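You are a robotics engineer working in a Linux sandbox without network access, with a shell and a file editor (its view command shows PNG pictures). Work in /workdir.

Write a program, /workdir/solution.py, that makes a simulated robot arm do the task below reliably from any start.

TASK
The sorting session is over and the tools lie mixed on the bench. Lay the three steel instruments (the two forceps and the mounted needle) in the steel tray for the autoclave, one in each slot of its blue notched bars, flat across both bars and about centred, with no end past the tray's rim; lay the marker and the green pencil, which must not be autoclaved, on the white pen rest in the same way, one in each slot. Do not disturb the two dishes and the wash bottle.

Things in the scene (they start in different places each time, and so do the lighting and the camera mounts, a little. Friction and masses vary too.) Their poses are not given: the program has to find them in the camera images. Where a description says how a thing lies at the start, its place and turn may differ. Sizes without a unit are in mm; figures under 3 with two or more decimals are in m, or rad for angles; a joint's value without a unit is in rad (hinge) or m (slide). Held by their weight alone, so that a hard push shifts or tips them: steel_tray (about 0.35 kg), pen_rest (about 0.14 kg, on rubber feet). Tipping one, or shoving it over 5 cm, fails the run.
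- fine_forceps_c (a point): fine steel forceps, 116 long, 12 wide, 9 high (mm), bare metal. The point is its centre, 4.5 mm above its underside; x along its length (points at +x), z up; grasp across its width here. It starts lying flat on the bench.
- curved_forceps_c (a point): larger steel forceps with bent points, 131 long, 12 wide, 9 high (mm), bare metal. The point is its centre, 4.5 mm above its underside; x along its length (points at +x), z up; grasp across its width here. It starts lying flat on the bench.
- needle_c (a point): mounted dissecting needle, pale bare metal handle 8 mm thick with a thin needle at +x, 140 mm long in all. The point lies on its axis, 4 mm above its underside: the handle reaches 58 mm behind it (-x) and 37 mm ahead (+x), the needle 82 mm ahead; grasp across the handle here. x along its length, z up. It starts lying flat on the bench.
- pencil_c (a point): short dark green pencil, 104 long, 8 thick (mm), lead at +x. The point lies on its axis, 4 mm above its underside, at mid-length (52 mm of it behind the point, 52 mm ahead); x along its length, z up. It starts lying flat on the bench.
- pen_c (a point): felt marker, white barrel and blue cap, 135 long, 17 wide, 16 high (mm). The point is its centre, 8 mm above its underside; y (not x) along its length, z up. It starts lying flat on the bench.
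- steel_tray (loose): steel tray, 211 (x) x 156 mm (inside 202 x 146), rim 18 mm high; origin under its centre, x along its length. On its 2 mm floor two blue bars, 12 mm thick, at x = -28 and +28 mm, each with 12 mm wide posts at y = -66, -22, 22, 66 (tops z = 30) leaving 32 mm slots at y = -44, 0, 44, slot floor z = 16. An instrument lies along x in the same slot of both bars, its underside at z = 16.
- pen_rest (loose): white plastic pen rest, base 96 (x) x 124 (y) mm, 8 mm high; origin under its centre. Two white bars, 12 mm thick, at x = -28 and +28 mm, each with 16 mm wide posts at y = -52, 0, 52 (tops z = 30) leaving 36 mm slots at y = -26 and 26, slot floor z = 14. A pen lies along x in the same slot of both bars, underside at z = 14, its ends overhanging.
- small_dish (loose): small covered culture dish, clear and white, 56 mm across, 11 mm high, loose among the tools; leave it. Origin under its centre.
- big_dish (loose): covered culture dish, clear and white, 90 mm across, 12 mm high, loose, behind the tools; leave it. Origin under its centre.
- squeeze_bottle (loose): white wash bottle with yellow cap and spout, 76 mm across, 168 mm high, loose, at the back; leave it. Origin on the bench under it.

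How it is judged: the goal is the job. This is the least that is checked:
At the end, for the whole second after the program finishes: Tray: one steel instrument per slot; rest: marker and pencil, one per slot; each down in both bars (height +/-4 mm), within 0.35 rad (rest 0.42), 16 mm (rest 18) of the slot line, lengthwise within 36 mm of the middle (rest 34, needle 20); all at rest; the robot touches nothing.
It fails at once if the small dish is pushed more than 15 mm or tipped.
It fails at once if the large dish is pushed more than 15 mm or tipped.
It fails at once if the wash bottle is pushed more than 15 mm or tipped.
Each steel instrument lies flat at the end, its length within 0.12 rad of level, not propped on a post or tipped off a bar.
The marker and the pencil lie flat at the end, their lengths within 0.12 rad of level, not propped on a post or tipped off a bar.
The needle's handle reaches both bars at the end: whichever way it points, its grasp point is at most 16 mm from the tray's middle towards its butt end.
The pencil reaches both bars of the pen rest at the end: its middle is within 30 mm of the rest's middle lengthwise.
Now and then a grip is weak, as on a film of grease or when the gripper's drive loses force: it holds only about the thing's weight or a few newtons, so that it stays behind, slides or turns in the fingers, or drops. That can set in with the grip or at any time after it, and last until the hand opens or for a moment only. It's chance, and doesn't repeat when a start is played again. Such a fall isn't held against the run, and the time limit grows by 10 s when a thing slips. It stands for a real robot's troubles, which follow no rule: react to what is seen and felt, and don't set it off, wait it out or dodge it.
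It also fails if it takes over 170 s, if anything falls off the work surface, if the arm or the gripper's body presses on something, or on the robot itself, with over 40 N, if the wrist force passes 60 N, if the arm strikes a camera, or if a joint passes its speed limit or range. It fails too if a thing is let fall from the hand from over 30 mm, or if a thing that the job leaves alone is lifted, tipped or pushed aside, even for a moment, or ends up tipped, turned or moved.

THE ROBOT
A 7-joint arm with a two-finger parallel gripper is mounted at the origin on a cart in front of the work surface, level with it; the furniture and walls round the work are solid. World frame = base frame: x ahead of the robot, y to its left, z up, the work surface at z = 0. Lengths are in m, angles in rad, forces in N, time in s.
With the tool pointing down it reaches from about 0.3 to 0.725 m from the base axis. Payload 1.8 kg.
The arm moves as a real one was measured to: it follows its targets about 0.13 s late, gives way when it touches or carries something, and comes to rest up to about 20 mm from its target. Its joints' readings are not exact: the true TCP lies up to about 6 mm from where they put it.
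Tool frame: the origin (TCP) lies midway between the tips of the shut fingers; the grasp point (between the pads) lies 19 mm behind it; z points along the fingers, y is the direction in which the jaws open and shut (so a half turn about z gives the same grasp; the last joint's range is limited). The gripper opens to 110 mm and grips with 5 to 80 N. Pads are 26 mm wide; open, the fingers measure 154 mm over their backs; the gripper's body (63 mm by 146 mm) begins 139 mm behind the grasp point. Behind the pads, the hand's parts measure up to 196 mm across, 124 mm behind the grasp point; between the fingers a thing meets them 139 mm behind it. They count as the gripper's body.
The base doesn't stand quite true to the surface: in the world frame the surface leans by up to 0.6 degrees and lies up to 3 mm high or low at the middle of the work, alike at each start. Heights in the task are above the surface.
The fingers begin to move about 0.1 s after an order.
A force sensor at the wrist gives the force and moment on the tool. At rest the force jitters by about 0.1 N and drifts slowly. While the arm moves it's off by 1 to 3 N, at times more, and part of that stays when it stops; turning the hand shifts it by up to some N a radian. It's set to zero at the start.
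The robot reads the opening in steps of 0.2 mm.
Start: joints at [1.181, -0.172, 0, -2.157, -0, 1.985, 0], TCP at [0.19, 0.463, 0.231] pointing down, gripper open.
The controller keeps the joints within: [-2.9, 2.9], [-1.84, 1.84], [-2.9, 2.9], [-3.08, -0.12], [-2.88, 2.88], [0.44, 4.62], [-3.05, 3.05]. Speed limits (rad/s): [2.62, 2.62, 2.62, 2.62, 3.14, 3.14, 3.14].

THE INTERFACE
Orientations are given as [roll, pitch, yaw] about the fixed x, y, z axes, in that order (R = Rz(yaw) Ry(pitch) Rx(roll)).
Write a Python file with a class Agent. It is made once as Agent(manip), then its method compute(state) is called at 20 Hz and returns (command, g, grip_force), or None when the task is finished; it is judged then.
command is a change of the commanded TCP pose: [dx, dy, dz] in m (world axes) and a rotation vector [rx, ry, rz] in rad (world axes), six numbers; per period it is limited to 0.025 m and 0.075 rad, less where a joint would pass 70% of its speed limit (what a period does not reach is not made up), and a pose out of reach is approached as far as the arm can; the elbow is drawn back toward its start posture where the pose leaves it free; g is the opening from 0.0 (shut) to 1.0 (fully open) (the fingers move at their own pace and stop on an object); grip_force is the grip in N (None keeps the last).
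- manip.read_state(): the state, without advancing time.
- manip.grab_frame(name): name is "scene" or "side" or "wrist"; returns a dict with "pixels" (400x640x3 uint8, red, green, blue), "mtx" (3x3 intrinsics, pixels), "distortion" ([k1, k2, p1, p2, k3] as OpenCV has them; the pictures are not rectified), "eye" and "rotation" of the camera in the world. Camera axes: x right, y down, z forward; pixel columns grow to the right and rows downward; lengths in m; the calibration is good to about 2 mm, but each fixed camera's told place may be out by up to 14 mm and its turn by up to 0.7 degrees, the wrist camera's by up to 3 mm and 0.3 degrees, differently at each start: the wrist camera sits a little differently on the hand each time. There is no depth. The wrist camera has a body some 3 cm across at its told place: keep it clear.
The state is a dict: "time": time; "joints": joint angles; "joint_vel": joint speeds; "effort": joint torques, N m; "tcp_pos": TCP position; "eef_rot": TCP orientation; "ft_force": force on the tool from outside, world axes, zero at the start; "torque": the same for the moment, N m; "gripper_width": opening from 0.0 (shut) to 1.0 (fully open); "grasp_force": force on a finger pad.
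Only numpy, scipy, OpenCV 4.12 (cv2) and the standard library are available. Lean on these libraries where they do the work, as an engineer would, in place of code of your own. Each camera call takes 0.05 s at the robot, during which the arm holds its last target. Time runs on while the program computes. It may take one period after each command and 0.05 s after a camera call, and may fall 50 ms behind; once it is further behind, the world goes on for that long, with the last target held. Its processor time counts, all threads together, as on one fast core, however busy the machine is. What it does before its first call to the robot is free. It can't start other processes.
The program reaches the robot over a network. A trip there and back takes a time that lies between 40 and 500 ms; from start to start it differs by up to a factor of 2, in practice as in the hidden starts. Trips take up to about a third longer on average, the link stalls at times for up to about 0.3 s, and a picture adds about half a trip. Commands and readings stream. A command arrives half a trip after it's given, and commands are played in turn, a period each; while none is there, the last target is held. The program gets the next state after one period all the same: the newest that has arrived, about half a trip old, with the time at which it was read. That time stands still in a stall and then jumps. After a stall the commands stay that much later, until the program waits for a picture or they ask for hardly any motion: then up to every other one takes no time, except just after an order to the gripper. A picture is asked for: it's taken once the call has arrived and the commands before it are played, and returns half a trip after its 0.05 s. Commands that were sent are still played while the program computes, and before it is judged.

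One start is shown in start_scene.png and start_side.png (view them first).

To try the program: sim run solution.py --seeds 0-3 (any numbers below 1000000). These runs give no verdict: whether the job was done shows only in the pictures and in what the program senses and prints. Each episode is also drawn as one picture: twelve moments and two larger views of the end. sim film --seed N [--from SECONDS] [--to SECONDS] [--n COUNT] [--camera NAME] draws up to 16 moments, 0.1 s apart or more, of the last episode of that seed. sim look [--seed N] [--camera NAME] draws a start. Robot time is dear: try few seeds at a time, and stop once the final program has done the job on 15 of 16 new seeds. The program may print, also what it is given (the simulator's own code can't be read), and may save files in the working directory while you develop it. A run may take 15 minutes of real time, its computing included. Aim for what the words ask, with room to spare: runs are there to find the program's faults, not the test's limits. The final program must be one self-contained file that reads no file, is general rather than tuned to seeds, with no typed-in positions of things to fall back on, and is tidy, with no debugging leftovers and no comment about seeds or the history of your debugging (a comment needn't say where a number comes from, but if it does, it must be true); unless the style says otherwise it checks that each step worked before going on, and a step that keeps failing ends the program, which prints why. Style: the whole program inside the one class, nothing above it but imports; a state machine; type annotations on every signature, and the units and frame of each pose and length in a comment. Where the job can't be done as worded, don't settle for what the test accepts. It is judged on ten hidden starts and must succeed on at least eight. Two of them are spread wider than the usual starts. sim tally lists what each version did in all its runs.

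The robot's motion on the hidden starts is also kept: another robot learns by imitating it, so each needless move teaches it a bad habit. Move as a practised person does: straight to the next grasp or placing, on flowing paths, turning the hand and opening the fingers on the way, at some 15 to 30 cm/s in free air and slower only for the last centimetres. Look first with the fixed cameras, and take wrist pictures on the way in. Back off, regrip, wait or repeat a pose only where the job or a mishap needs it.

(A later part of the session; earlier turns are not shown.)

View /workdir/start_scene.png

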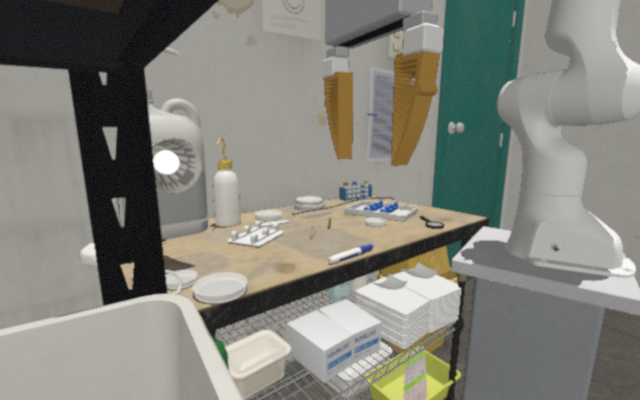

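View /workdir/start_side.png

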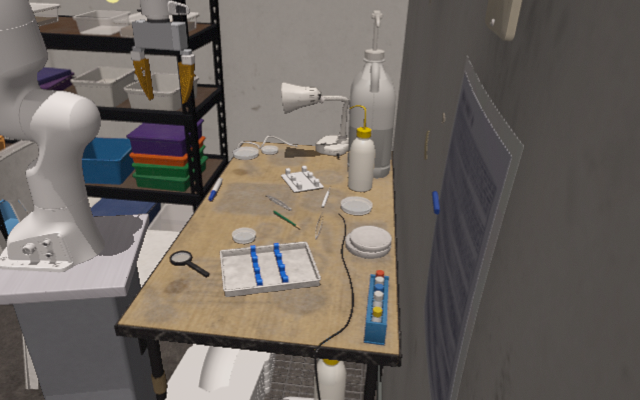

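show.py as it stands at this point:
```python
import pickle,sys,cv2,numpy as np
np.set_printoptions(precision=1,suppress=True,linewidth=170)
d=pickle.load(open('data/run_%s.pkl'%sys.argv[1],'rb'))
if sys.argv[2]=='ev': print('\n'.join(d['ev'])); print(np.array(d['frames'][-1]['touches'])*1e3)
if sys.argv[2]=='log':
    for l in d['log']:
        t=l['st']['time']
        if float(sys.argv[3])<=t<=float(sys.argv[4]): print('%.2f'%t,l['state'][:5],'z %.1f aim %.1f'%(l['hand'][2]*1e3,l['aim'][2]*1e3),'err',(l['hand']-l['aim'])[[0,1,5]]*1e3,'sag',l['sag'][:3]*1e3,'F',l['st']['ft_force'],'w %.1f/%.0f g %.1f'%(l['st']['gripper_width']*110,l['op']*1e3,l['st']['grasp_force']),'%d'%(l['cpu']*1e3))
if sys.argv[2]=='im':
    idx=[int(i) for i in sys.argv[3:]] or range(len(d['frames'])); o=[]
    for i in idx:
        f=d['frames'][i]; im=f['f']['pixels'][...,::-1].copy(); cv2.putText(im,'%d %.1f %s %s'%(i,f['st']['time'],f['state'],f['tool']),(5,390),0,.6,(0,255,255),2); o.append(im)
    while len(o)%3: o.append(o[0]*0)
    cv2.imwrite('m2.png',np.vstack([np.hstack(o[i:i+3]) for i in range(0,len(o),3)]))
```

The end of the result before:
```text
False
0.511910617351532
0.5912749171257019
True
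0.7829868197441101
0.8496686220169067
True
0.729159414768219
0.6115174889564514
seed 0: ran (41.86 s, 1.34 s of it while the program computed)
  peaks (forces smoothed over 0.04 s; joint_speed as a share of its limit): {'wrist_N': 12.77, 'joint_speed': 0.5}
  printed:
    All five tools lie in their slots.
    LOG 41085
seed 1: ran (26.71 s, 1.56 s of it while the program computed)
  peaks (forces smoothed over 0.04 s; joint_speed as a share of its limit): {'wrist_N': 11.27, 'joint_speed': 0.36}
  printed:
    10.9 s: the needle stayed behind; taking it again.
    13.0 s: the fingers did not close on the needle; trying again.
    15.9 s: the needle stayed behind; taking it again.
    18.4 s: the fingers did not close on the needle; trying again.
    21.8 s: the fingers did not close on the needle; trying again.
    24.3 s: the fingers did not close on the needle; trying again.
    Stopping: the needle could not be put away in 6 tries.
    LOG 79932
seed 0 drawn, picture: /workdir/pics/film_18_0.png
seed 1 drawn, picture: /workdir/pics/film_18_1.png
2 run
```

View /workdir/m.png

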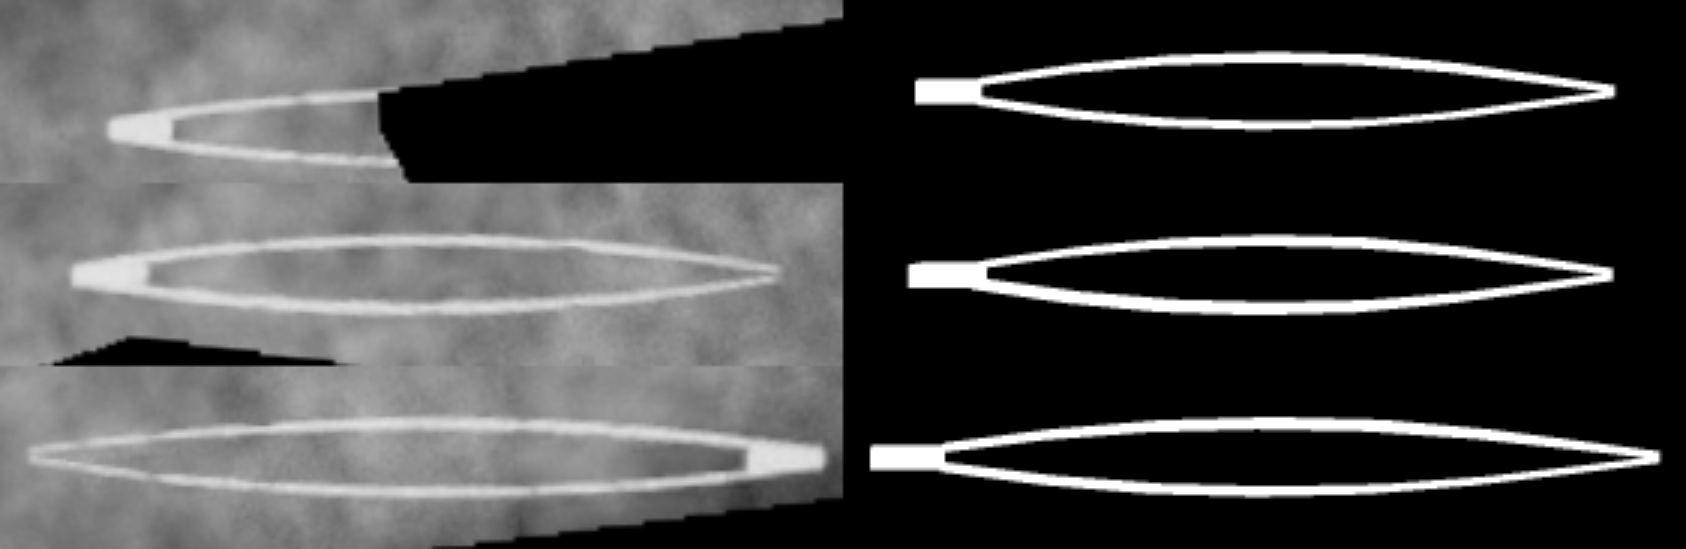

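```bash
cd /workdir; python3 show.py 41085 ev;  python3 show.py 79932 ev; python3 show.py 79932 log 9.3 11 | cut -c1-120; python3 show.py 79932 log 14.6 16 | cut -c1-120; python3 show.py 79932 im 2 3 4 5 6 7
```

View /workdir/m2.png

View /workdir/pics/film_18_0.png

```text
0.00 APPROACH first forceps hand=[0.19  0.462 0.231 1.181] w=109.9
3.30   refit f2 first forceps ex0 ok1 sc0.78 sight1.00 d=[ 6.3 -6.1 -4.9] 62ms
3.30 GRASP first forceps hand=[0.373 0.235 0.077 1.615] w=75.1
4.43   lower high=3.4 miss=[-3.6  1.8] lean=0.00
4.88 CARRY first forceps hand=[0.382 0.225 0.004 1.621] w=9.5
7.17   refit f3 tray ex0 ok1 sc0.97 sight0.58 d=[-0.2  6.  -3.4] 51ms
7.17 PLACE first forceps hand=[ 0.569  0.433  0.072 -0.141] w=9.5
8.14   lower high=0.6 miss=[-3.7  0.2] lean=0.25
8.47 APPROACH needle hand=[ 0.57   0.45   0.021 -0.209] w=22.9
9.97   refit f4 needle ex0 ok1 sc0.95 sight1.00 d=[ 1.  10.1 23.7] 52ms
9.97 GRASP needle hand=[ 0.587  0.246  0.07  -0.488] w=75.1
10.15   refit f4 second forceps ex0 ok1 sc0.76 sight0.88 d=[  -2.5    7.7 3162.5] 74ms
10.20   refit f4 small dish ex0 ok1 sc0.93 sight0.98 d=[0.1 8.3 0. ] 9ms
11.54   lower high=-1.3 miss=[-2.6 -0.5] lean=0.00
11.99 CARRY needle hand=[ 0.581  0.247  0.004 -0.487] w=5.1
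12.93 PLACE needle hand=[ 0.578  0.289  0.084 -0.408] w=5.1
14.60   lower high=0.7 miss=[1.8 1.3] lean=0.00
14.90 APPROACH second forceps hand=[ 0.566  0.404  0.02  -0.194] w=13.6
16.69   refit f5 second forceps ex1 ok1 sc0.77 sight0.81 d=[ 2.2 -1.2 -2.9] 15ms
16.69 GRASP second forceps hand=[0.469 0.131 0.078 0.071] w=34.4
16.78   refit f5 marker ex0 ok1 sc0.97 sight1.00 d=[0.1 8.6 4.9] 51ms
18.19   lower high=-1.0 miss=[-5.1 -0.4] lean=0.00
18.65 CARRY second forceps hand=[0.464 0.134 0.005 0.078] w=9.5
19.88 PLACE second forceps hand=[ 0.502  0.244  0.088 -0.048] w=9.5
22.10   lower high=0.7 miss=[0.7 1.1] lean=0.00
22.50 CHECK second forceps hand=[ 0.555  0.361  0.02  -0.204] w=24.0
23.28   refit f6 tray ex1 ok1 sc0.94 sight0.64 d=[0.5 0.5 1.2] 19ms
23.28 APPROACH marker hand=[ 0.555  0.359  0.057 -0.204] w=26.4
25.07   refit f7 marker ex1 ok1 sc0.96 sight0.92 d=[-0.1  0.2 -3.4] 19ms
25.07 GRASP marker hand=[0.539 0.069 0.077 0.656] w=38.6
26.77   lower high=-1.3 miss=[-1.8  2.9] lean=0.00
27.33 CARRY marker hand=[0.529 0.079 0.004 0.675] w=12.3
29.57   refit f8 rest ex0 ok1 sc0.98 sight0.58 d=[2.4 6.1 7.6] 19ms
29.57 PLACE marker hand=[ 0.487 -0.251  0.083  0.138] w=12.3
30.98   lower high=0.3 miss=[-1.2  0.8] lean=0.00
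31.44 APPROACH pencil hand=[ 0.493 -0.251  0.018  0.131] w=27.3
33.51   refit f9 pencil ex0 ok1 sc0.97 sight1.00 d=[   3.2    1.1 3136.6] 39ms
33.51 GRASP pencil hand=[ 0.509 -0.061  0.075 -1.362] w=75.1
35.12   lower high=-0.5 miss=[-3.3 -4.5] lean=0.00
35.67 CARRY pencil hand=[ 0.506 -0.058  0.005 -1.432] w=5.3
37.24 PLACE pencil hand=[ 0.494 -0.145  0.079 -0.54 ] w=5.3
38.97   lower high=0.8 miss=[-1.  -3.6] lean=0.00
39.42 CHECK pencil hand=[ 0.486 -0.203  0.019  0.147] w=19.0
40.18   refit f10 rest ex1 ok1 sc0.86 sight0.68 d=[ 0.3 -0.2 -9.3] 15ms
40.18 FINISH pencil hand=[ 0.489 -0.201  0.052  0.142] w=22.0
40.27 DONE pencil hand=[ 0.491 -0.202  0.064  0.142] w=22.0
[[382.4 225.    4.2]
 [580.7 246.9   3.7]
 [464.4 134.4   4.6]
 [528.6  79.1   3.6]
 [505.8 -58.4   4.6]]
0.00 APPROACH marker hand=[0.19  0.462 0.231 1.181] w=109.9
3.42   refit f2 marker ex0 ok1 sc0.93 sight1.00 d=[-6.9 18.8 25.6] 63ms
3.42 GRASP marker hand=[ 0.382  0.198  0.08  -0.199] w=75.1
3.60   refit f2 second forceps ex0 ok1 sc0.68 sight1.00 d=[  -3.    -7.7 3141.2] 73ms
4.49   lower high=3.4 miss=[-2.4 -2.5] lean=0.00
4.88 CARRY marker hand=[ 0.379  0.214  0.004 -0.225] w=12.3
6.25   refit f3 rest ex0 ok1 sc0.93 sight0.59 d=[-0.5 -1.1 12.4] 25ms
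6.25 PLACE marker hand=[ 0.4    0.364  0.077 -0.078] w=13.0
7.54   lower high=-3.4 miss=[-1.2  4. ] lean=0.00
7.84 APPROACH needle hand=[ 0.404  0.375  0.015 -0.055] w=25.0
9.46   refit f4 needle ex0 ok1 sc0.96 sight1.00 d=[ 4.8  7.9 10.1] 39ms
9.46 GRASP needle hand=[0.629 0.274 0.072 0.396] w=75.1
9.60   refit f4 small dish ex0 ok1 sc0.97 sight1.00 d=[0.5 0.2 0. ] 6ms
9.66   refit f4 big dish ex0 ok1 sc0.83 sight0.95 d=[3.7 4.2 0. ] 10ms
10.45   lower high=0.7 miss=[-2.   1.2] lean=0.20
10.91 APPROACH needle hand=[0.643 0.287 0.005 0.428] w=2.6
11.49   refit f5 needle ex0 ok1 sc0.88 sight0.60 d=[  24.2    5.2 3154.6] 65ms
11.49 GRASP needle hand=[0.647 0.285 0.047 0.415] w=6.3
12.47   lower high=0.9 miss=[-2.4  1.3] lean=0.30
13.28 APPROACH needle hand=[0.671 0.291 0.008 0.443] w=21.0
13.97   refit f6 needle ex0 ok1 sc0.94 sight1.00 d=[ -12.6  -16.5 2956.6] 46ms
13.97 GRASP needle hand=[0.675 0.288 0.059 0.431] w=52.9
15.43   lower high=1.3 miss=[1.5 0.8] lean=0.30
15.87 APPROACH needle hand=[0.656 0.276 0.005 0.243] w=1.9
16.49   refit f7 needle ex0 ok1 sc0.71 sight0.59 d=[  19.    -3.6 3156.4] 51ms
17.00   refit f8 needle ex1 ok1 sc0.67 sight1.00 d=[ 0.1 -8.9 35. ] 15ms
17.00 GRASP needle hand=[0.653 0.271 0.078 0.245] w=30.7
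17.90   lower high=3.1 miss=[-0.5 -2.2] lean=0.50
18.75 APPROACH needle hand=[0.676 0.26  0.007 0.307] w=24.7
19.48   refit f9 needle ex0 ok1 sc0.86 sight0.91 d=[ -17.   -13.8 3275. ] 50ms
19.48 GRASP needle hand=[0.681 0.257 0.062 0.299] w=55.9
21.29   lower high=2.5 miss=[-3.   1.2] lean=0.40
22.08 APPROACH needle hand=[0.652 0.249 0.007 0.43 ] w=19.2
22.81   refit f10 needle ex0 ok1 sc0.92 sight0.99 d=[ 2.3 -5.7 84.9] 42ms
22.81 GRASP needle hand=[0.652 0.244 0.064 0.413] w=58.9
23.77   lower high=2.3 miss=[-5.5  5.1] lean=0.45
24.56 FINISH needle hand=[0.655 0.242 0.008 0.515] w=19.2
25.17 DONE needle hand=[0.657 0.235 0.038 0.508] w=30.0
[[379.3 214.4   4.4]
 [642.9 286.7   5. ]
 [655.5 275.6   5.3]]
9.56 GRASP z 68.9 aim 72.6 err [ -3.3 -10.   -7.7] sag [-2.7  0.   2. ] F [-0.6  0.   0.3] w 75.1/30 g 0.0 1
9.60 GRASP z 68.2 aim 68.9 err [ -3.8 -12.4  -8.9] sag [-2.7 -0.5  1.5] F [-1.4  0.4  0.4] w 75.1/30 g 0.0 6
9.66 GRASP z 67.7 aim 63.9 err [ -4.4 -13.9  -9.4] sag [-2.7 -0.9  0.9] F [-1.7  0.   0.3] w 75.1/30 g 0.0 10
9.71 GRASP z 67.7 aim 57.6 err [ -4.6 -14.3  -9. ] sag [-2.7 -1.2  0.4] F [-1.6  0.1  0.6] w 73.5/30 g 0.0 0
9.74 GRASP z 67.8 aim 50.1 err [ -4.4 -14.   -8.3] sag [-2.7 -1.6  0.1] F [-1.6 -0.5  1. ] w 65.9/30 g 0.0 0
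9.79 GRASP z 67.9 aim 42.1 err [ -4.  -13.   -5.2] sag [-2.7 -1.8  0. ] F [-2.1 -1.5  1.5] w 49.2/30 g 0.0 0
9.83 GRASP z 67.7 aim 35.5 err [ -3.4 -11.6  -1.8] sag [-2.7 -2.1  0. ] F [-1.3 -1.2  1.4] w 38.1/30 g 0.0 1
9.90 GRASP z 65.8 aim 27.7 err [-2.8 -8.9  3.3] sag [-2.7 -2.3  0. ] F [-1.8 -0.5  1.3] w 31.9/30 g 0.0 1
9.96 GRASP z 62.0 aim 21.6 err [-3.  -5.5  7.7] sag [-2.8 -2.4  0. ] F [-2.3 -0.1  1.1] w 30.7/30 g 0.0 1
10.01 GRASP z 57.0 aim 17.5 err [-3.  -1.9 10.9] sag [-2.9 -2.4  0. ] F [-1.5  0.9  1.8] w 30.1/30 g 0.0 0
10.06 GRASP z 50.5 aim 14.8 err [-3.3  1.4 13.4] sag [-3.1 -2.2  0. ] F [-1.   1.5  1.7] w 30.1/30 g 0.0 0
10.10 GRASP z 44.3 aim 13.0 err [-3.5  3.4 14.9] sag [-3.4 -2.   0. ] F [-0.8  0.9  1. ] w 30.0/30 g 0.0 0
10.15 GRASP z 36.4 aim 11.5 err [-3.7  4.7 16. ] sag [-3.6 -1.6  0. ] F [-1.7  0.6  1.9] w 30.0/30 g 0.0 0
10.21 GRASP z 27.1 aim 10.0 err [-3.8  4.9 16.1] sag [-3.9 -1.3  0. ] F [-1.6 -0.   0.9] w 30.0/30 g 0.0 0
10.25 GRASP z 21.0 aim 8.5 err [-3.9  4.3 15.7] sag [-4.1 -1.1  0. ] F [-1.6  0.5  0.4] w 30.0/30 g 0.0 0
10.30 GRASP z 14.7 aim 7.0 err [-3.8  3.1 14.8] sag [-4.3 -0.9  0. ] F [-0.3 -0.6 -0.6] w 30.0/30 g 0.0 2
10.35 GRASP z 10.0 aim 5.5 err [-3.5  1.8 13.7] sag [-4.5 -0.9 -0.2] F [-1.4 -0.5 -0.3] w 30.0/30 g 0.0 0
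10.40 GRASP z 6.7 aim 4.0 err [-3.   0.7 12.7] sag [-4.6 -0.9 -0.5] F [-1.5 -0.1 -0.5] w 30.0/30 g 0.1 0
10.45 GRASP z 5.1 aim 1.9 err [-2.3  0.3 12.1] sag [-4.6 -0.9 -0.5] F [-3.8  1.2  5.4] w 30.0/0 g 2.9 0
10.50 GRASP z 5.3 aim 1.9 err [-1.9  0.8 12.1] sag [-4.6 -0.9 -0.5] F [-4.7 -0.3  4.8] w 30.0/0 g 1.9 0
10.56 GRASP z 5.8 aim 1.9 err [-1.5  1.2 11.7] sag [-4.6 -0.9 -0.5] F [-3.9 -0.4  3. ] w 30.0/0 g 1.2 1
10.61 GRASP z 5.8 aim 1.9 err [-1.4  1.  11. ] sag [-4.6 -0.9 -0.5] F [-3.7  0.1  2.6] w 30.0/0 g 1.2 1
10.66 GRASP z 5.8 aim 1.9 err [-1.4  0.9 10.3] sag [-4.6 -0.9 -0.5] F [-4.   0.2  3.1] w 30.0/0 g 1.3 2
10.71 GRASP z 5.7 aim 1.9 err [-1.2  1.1  9.6] sag [-4.6 -0.9 -0.5] F [-1.9  0.5  1. ] w 21.0/0 g 0.1 1
10.75 GRASP z 5.3 aim 1.9 err [-0.9  1.2  9. ] sag [-4.6 -0.9 -0.5] F [-1.6  0.4  0.5] w 9.3/0 g 0.0 0
10.81 GRASP z 4.9 aim 1.9 err [-0.5  0.8  8.4] sag [-4.6 -0.9 -0.5] F [-2.5  0.5  3.8] w 3.2/0 g 30.2 0
10.85 GRASP z 5.0 aim 1.9 err [-0.2  0.6  8. ] sag [-4.6 -0.9 -0.5] F [-1.8  0.8  2.1] w 2.6/0 g 29.9 0
10.91 APPRO z 5.0 aim 3.0 err [0.1 0.2 7.6] sag [-4.6 -0.9 -0.5] F [-1.6  0.5  2.2] w 2.6/3 g 29.9 3
10.96 APPRO z 5.0 aim 7.6 err [0.3 0.  7.3] sag [-4.6 -0.9 -0.5] F [-1.7  0.5  2.2] w 2.6/3 g 29.9 1
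11.00 APPRO z 5.0 aim 16.9 err [ 0.4 -0.1  7.1] sag [-4.6 -0.9 -0.5] F [-1.8  0.2  1.9] w 2.6/3 g 29.9 0
14.62 GRASP z 45.0 aim 13.4 err [ 3.4  1.8 29. ] sag [-1.2 -1.6 -0.9] F [-1.9  0.9  1.5] w 30.0/30 g 0.0 0
14.68 GRASP z 36.9 aim 11.9 err [ 3.4  2.1 20.6] sag [-1.  -1.5 -0.9] F [-1.3  0.5  0.6] w 30.0/30 g 0.0 0
14.72 GRASP z 29.0 aim 10.4 err [ 3.1  2.2 15.2] sag [-0.8 -1.3 -0.9] F [-2.5  0.3  0.3] w 30.0/30 g 0.0 0
14.77 GRASP z 23.1 aim 8.9 err [ 2.7  2.1 11.9] sag [-0.6 -1.2 -0.9] F [-2.1  0.6 -0.9] w 30.0/30 g 0.0 2
14.82 GRASP z 16.3 aim 7.4 err [2.1 1.8 8.8] sag [-0.5 -1.  -0.9] F [-1.9  0.2 -0.3] w 30.0/30 g 0.0 1
14.88 GRASP z 12.0 aim 5.9 err [1.5 1.6 6.8] sag [-0.4 -0.9 -0.9] F [-2.2  0.1  0.1] w 30.0/30 g 0.0 0
14.92 GRASP z 9.6 aim 4.4 err [1.3 1.4 5.5] sag [-0.4 -0.9 -1. ] F [-2.6  0.8 -0.1] w 30.0/30 g 0.0 2
14.97 GRASP z 7.6 aim 2.9 err [1.1 1.2 3.8] sag [-0.3 -0.8 -1.1] F [-2.3  0.3  0.8] w 30.0/30 g 0.4 0
15.03 GRASP z 7.1 aim 1.4 err [1.2 1.2 2.6] sag [-0.3 -0.8 -1.1] F [-2.5 -0.1  2.2] w 30.0/30 g 1.1 1
15.07 GRASP z 7.1 aim -0.1 err [1.2 1.2 1.6] sag [-0.3 -0.8 -1.1] F [-2.7  0.3  2.9] w 30.0/30 g 1.0 1
15.12 GRASP z 7.1 aim -1.6 err [1.2 1.2 0.7] sag [-0.3 -0.8 -1.1] F [-3.1  0.1  2.9] w 30.0/30 g 1.0 1
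15.18 GRASP z 7.1 aim -3.1 err [1.2 1.2 0. ] sag [-0.3 -0.8 -1.1] F [-3.   0.2  2.6] w 30.0/30 g 1.1 0
15.22 GRASP z 7.0 aim -4.6 err [ 1.2  1.2 -0.5] sag [-0.3 -0.8 -1.1] F [-3.1  0.3  2.8] w 30.0/30 g 1.1 1
15.27 GRASP z 7.0 aim -6.1 err [ 1.2  1.1 -1. ] sag [-0.3 -0.8 -1.1] F [-3.2  0.5  3. ] w 30.0/30 g 1.2 0
15.30 GRASP z 6.9 aim -7.6 err [ 1.2  1.1 -1.2] sag [-0.3 -0.8 -1.1] F [-3.3  0.5  3.1] w 30.0/30 g 1.3 0
15.38 GRASP z 6.6 aim -9.1 err [ 1.3  1.1 -1.6] sag [-0.3 -0.8 -1.1] F [-3.1  0.1  4.4] w 30.0/30 g 1.9 0
15.43 GRASP z 6.4 aim 2.1 err [ 1.2  1.1 -1.7] sag [-0.3 -0.8 -1.1] F [-3.3  0.2  5.5] w 30.0/0 g 2.4 2
15.47 GRASP z 6.2 aim 2.1 err [ 1.2  1.2 -1.9] sag [-0.3 -0.8 -1.1] F [-3.5  0.2  6.1] w 30.0/0 g 2.7 0
15.53 GRASP z 6.1 aim 2.1 err [ 1.2  1.2 -2.1] sag [-0.3 -0.8 -1.1] F [-3.7  0.3  6.6] w 30.0/0 g 3.0 0
15.53 GRASP z 6.0 aim 2.1 err [ 1.2  1.2 -2.1] sag [-0.3 -0.8 -1.1] F [-3.7  0.3  6.6] w 30.0/0 g 3.1 1
15.62 GRASP z 6.0 aim 2.1 err [ 1.3  1.2 -2.6] sag [-0.3 -0.8 -1.1] F [-3.9  0.3  6.6] w 30.0/0 g 3.1 0
15.65 GRASP z 6.1 aim 2.1 err [ 1.3  1.2 -2.9] sag [-0.3 -0.8 -1.1] F [-4.3  2.4  5. ] w 28.4/0 g 2.3 0
15.72 GRASP z 5.7 aim 2.1 err [ 0.9  1.6 -3.7] sag [-0.3 -0.8 -1.1] F [-2.3  0.5  0.5] w 9.3/0 g 0.0 0
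15.78 GRASP z 5.4 aim 2.1 err [ 0.9  1.1 -4.2] sag [-0.3 -0.8 -1.1] F [-2.3  1.   1.5] w 3.5/0 g 23.7 1
15.82 GRASP z 5.4 aim 2.1 err [ 1.   0.8 -4.7] sag [-0.3 -0.8 -1.1] F [-2.5  0.9  0.9] w 2.1/0 g 29.5 0
15.87 APPRO z 5.3 aim 3.2 err [ 1.1  0.5 -5.1] sag [-0.3 -0.8 -1.1] F [-2.8  0.4  1.1] w 1.9/2 g 29.5 7
15.92 APPRO z 5.3 aim 7.8 err [ 1.2  0.2 -5.5] sag [-0.3 -0.8 -1.1] F [-2.6  0.8  1.1] w 1.9/2 g 29.5 1
15.97 APPRO z 5.6 aim 17.1 err [ 1.4  0.2 -5.8] sag [-0.3 -0.8 -1.1] F [-3.   0.5  4.5] w 4.6/2 g 9.3 0
```

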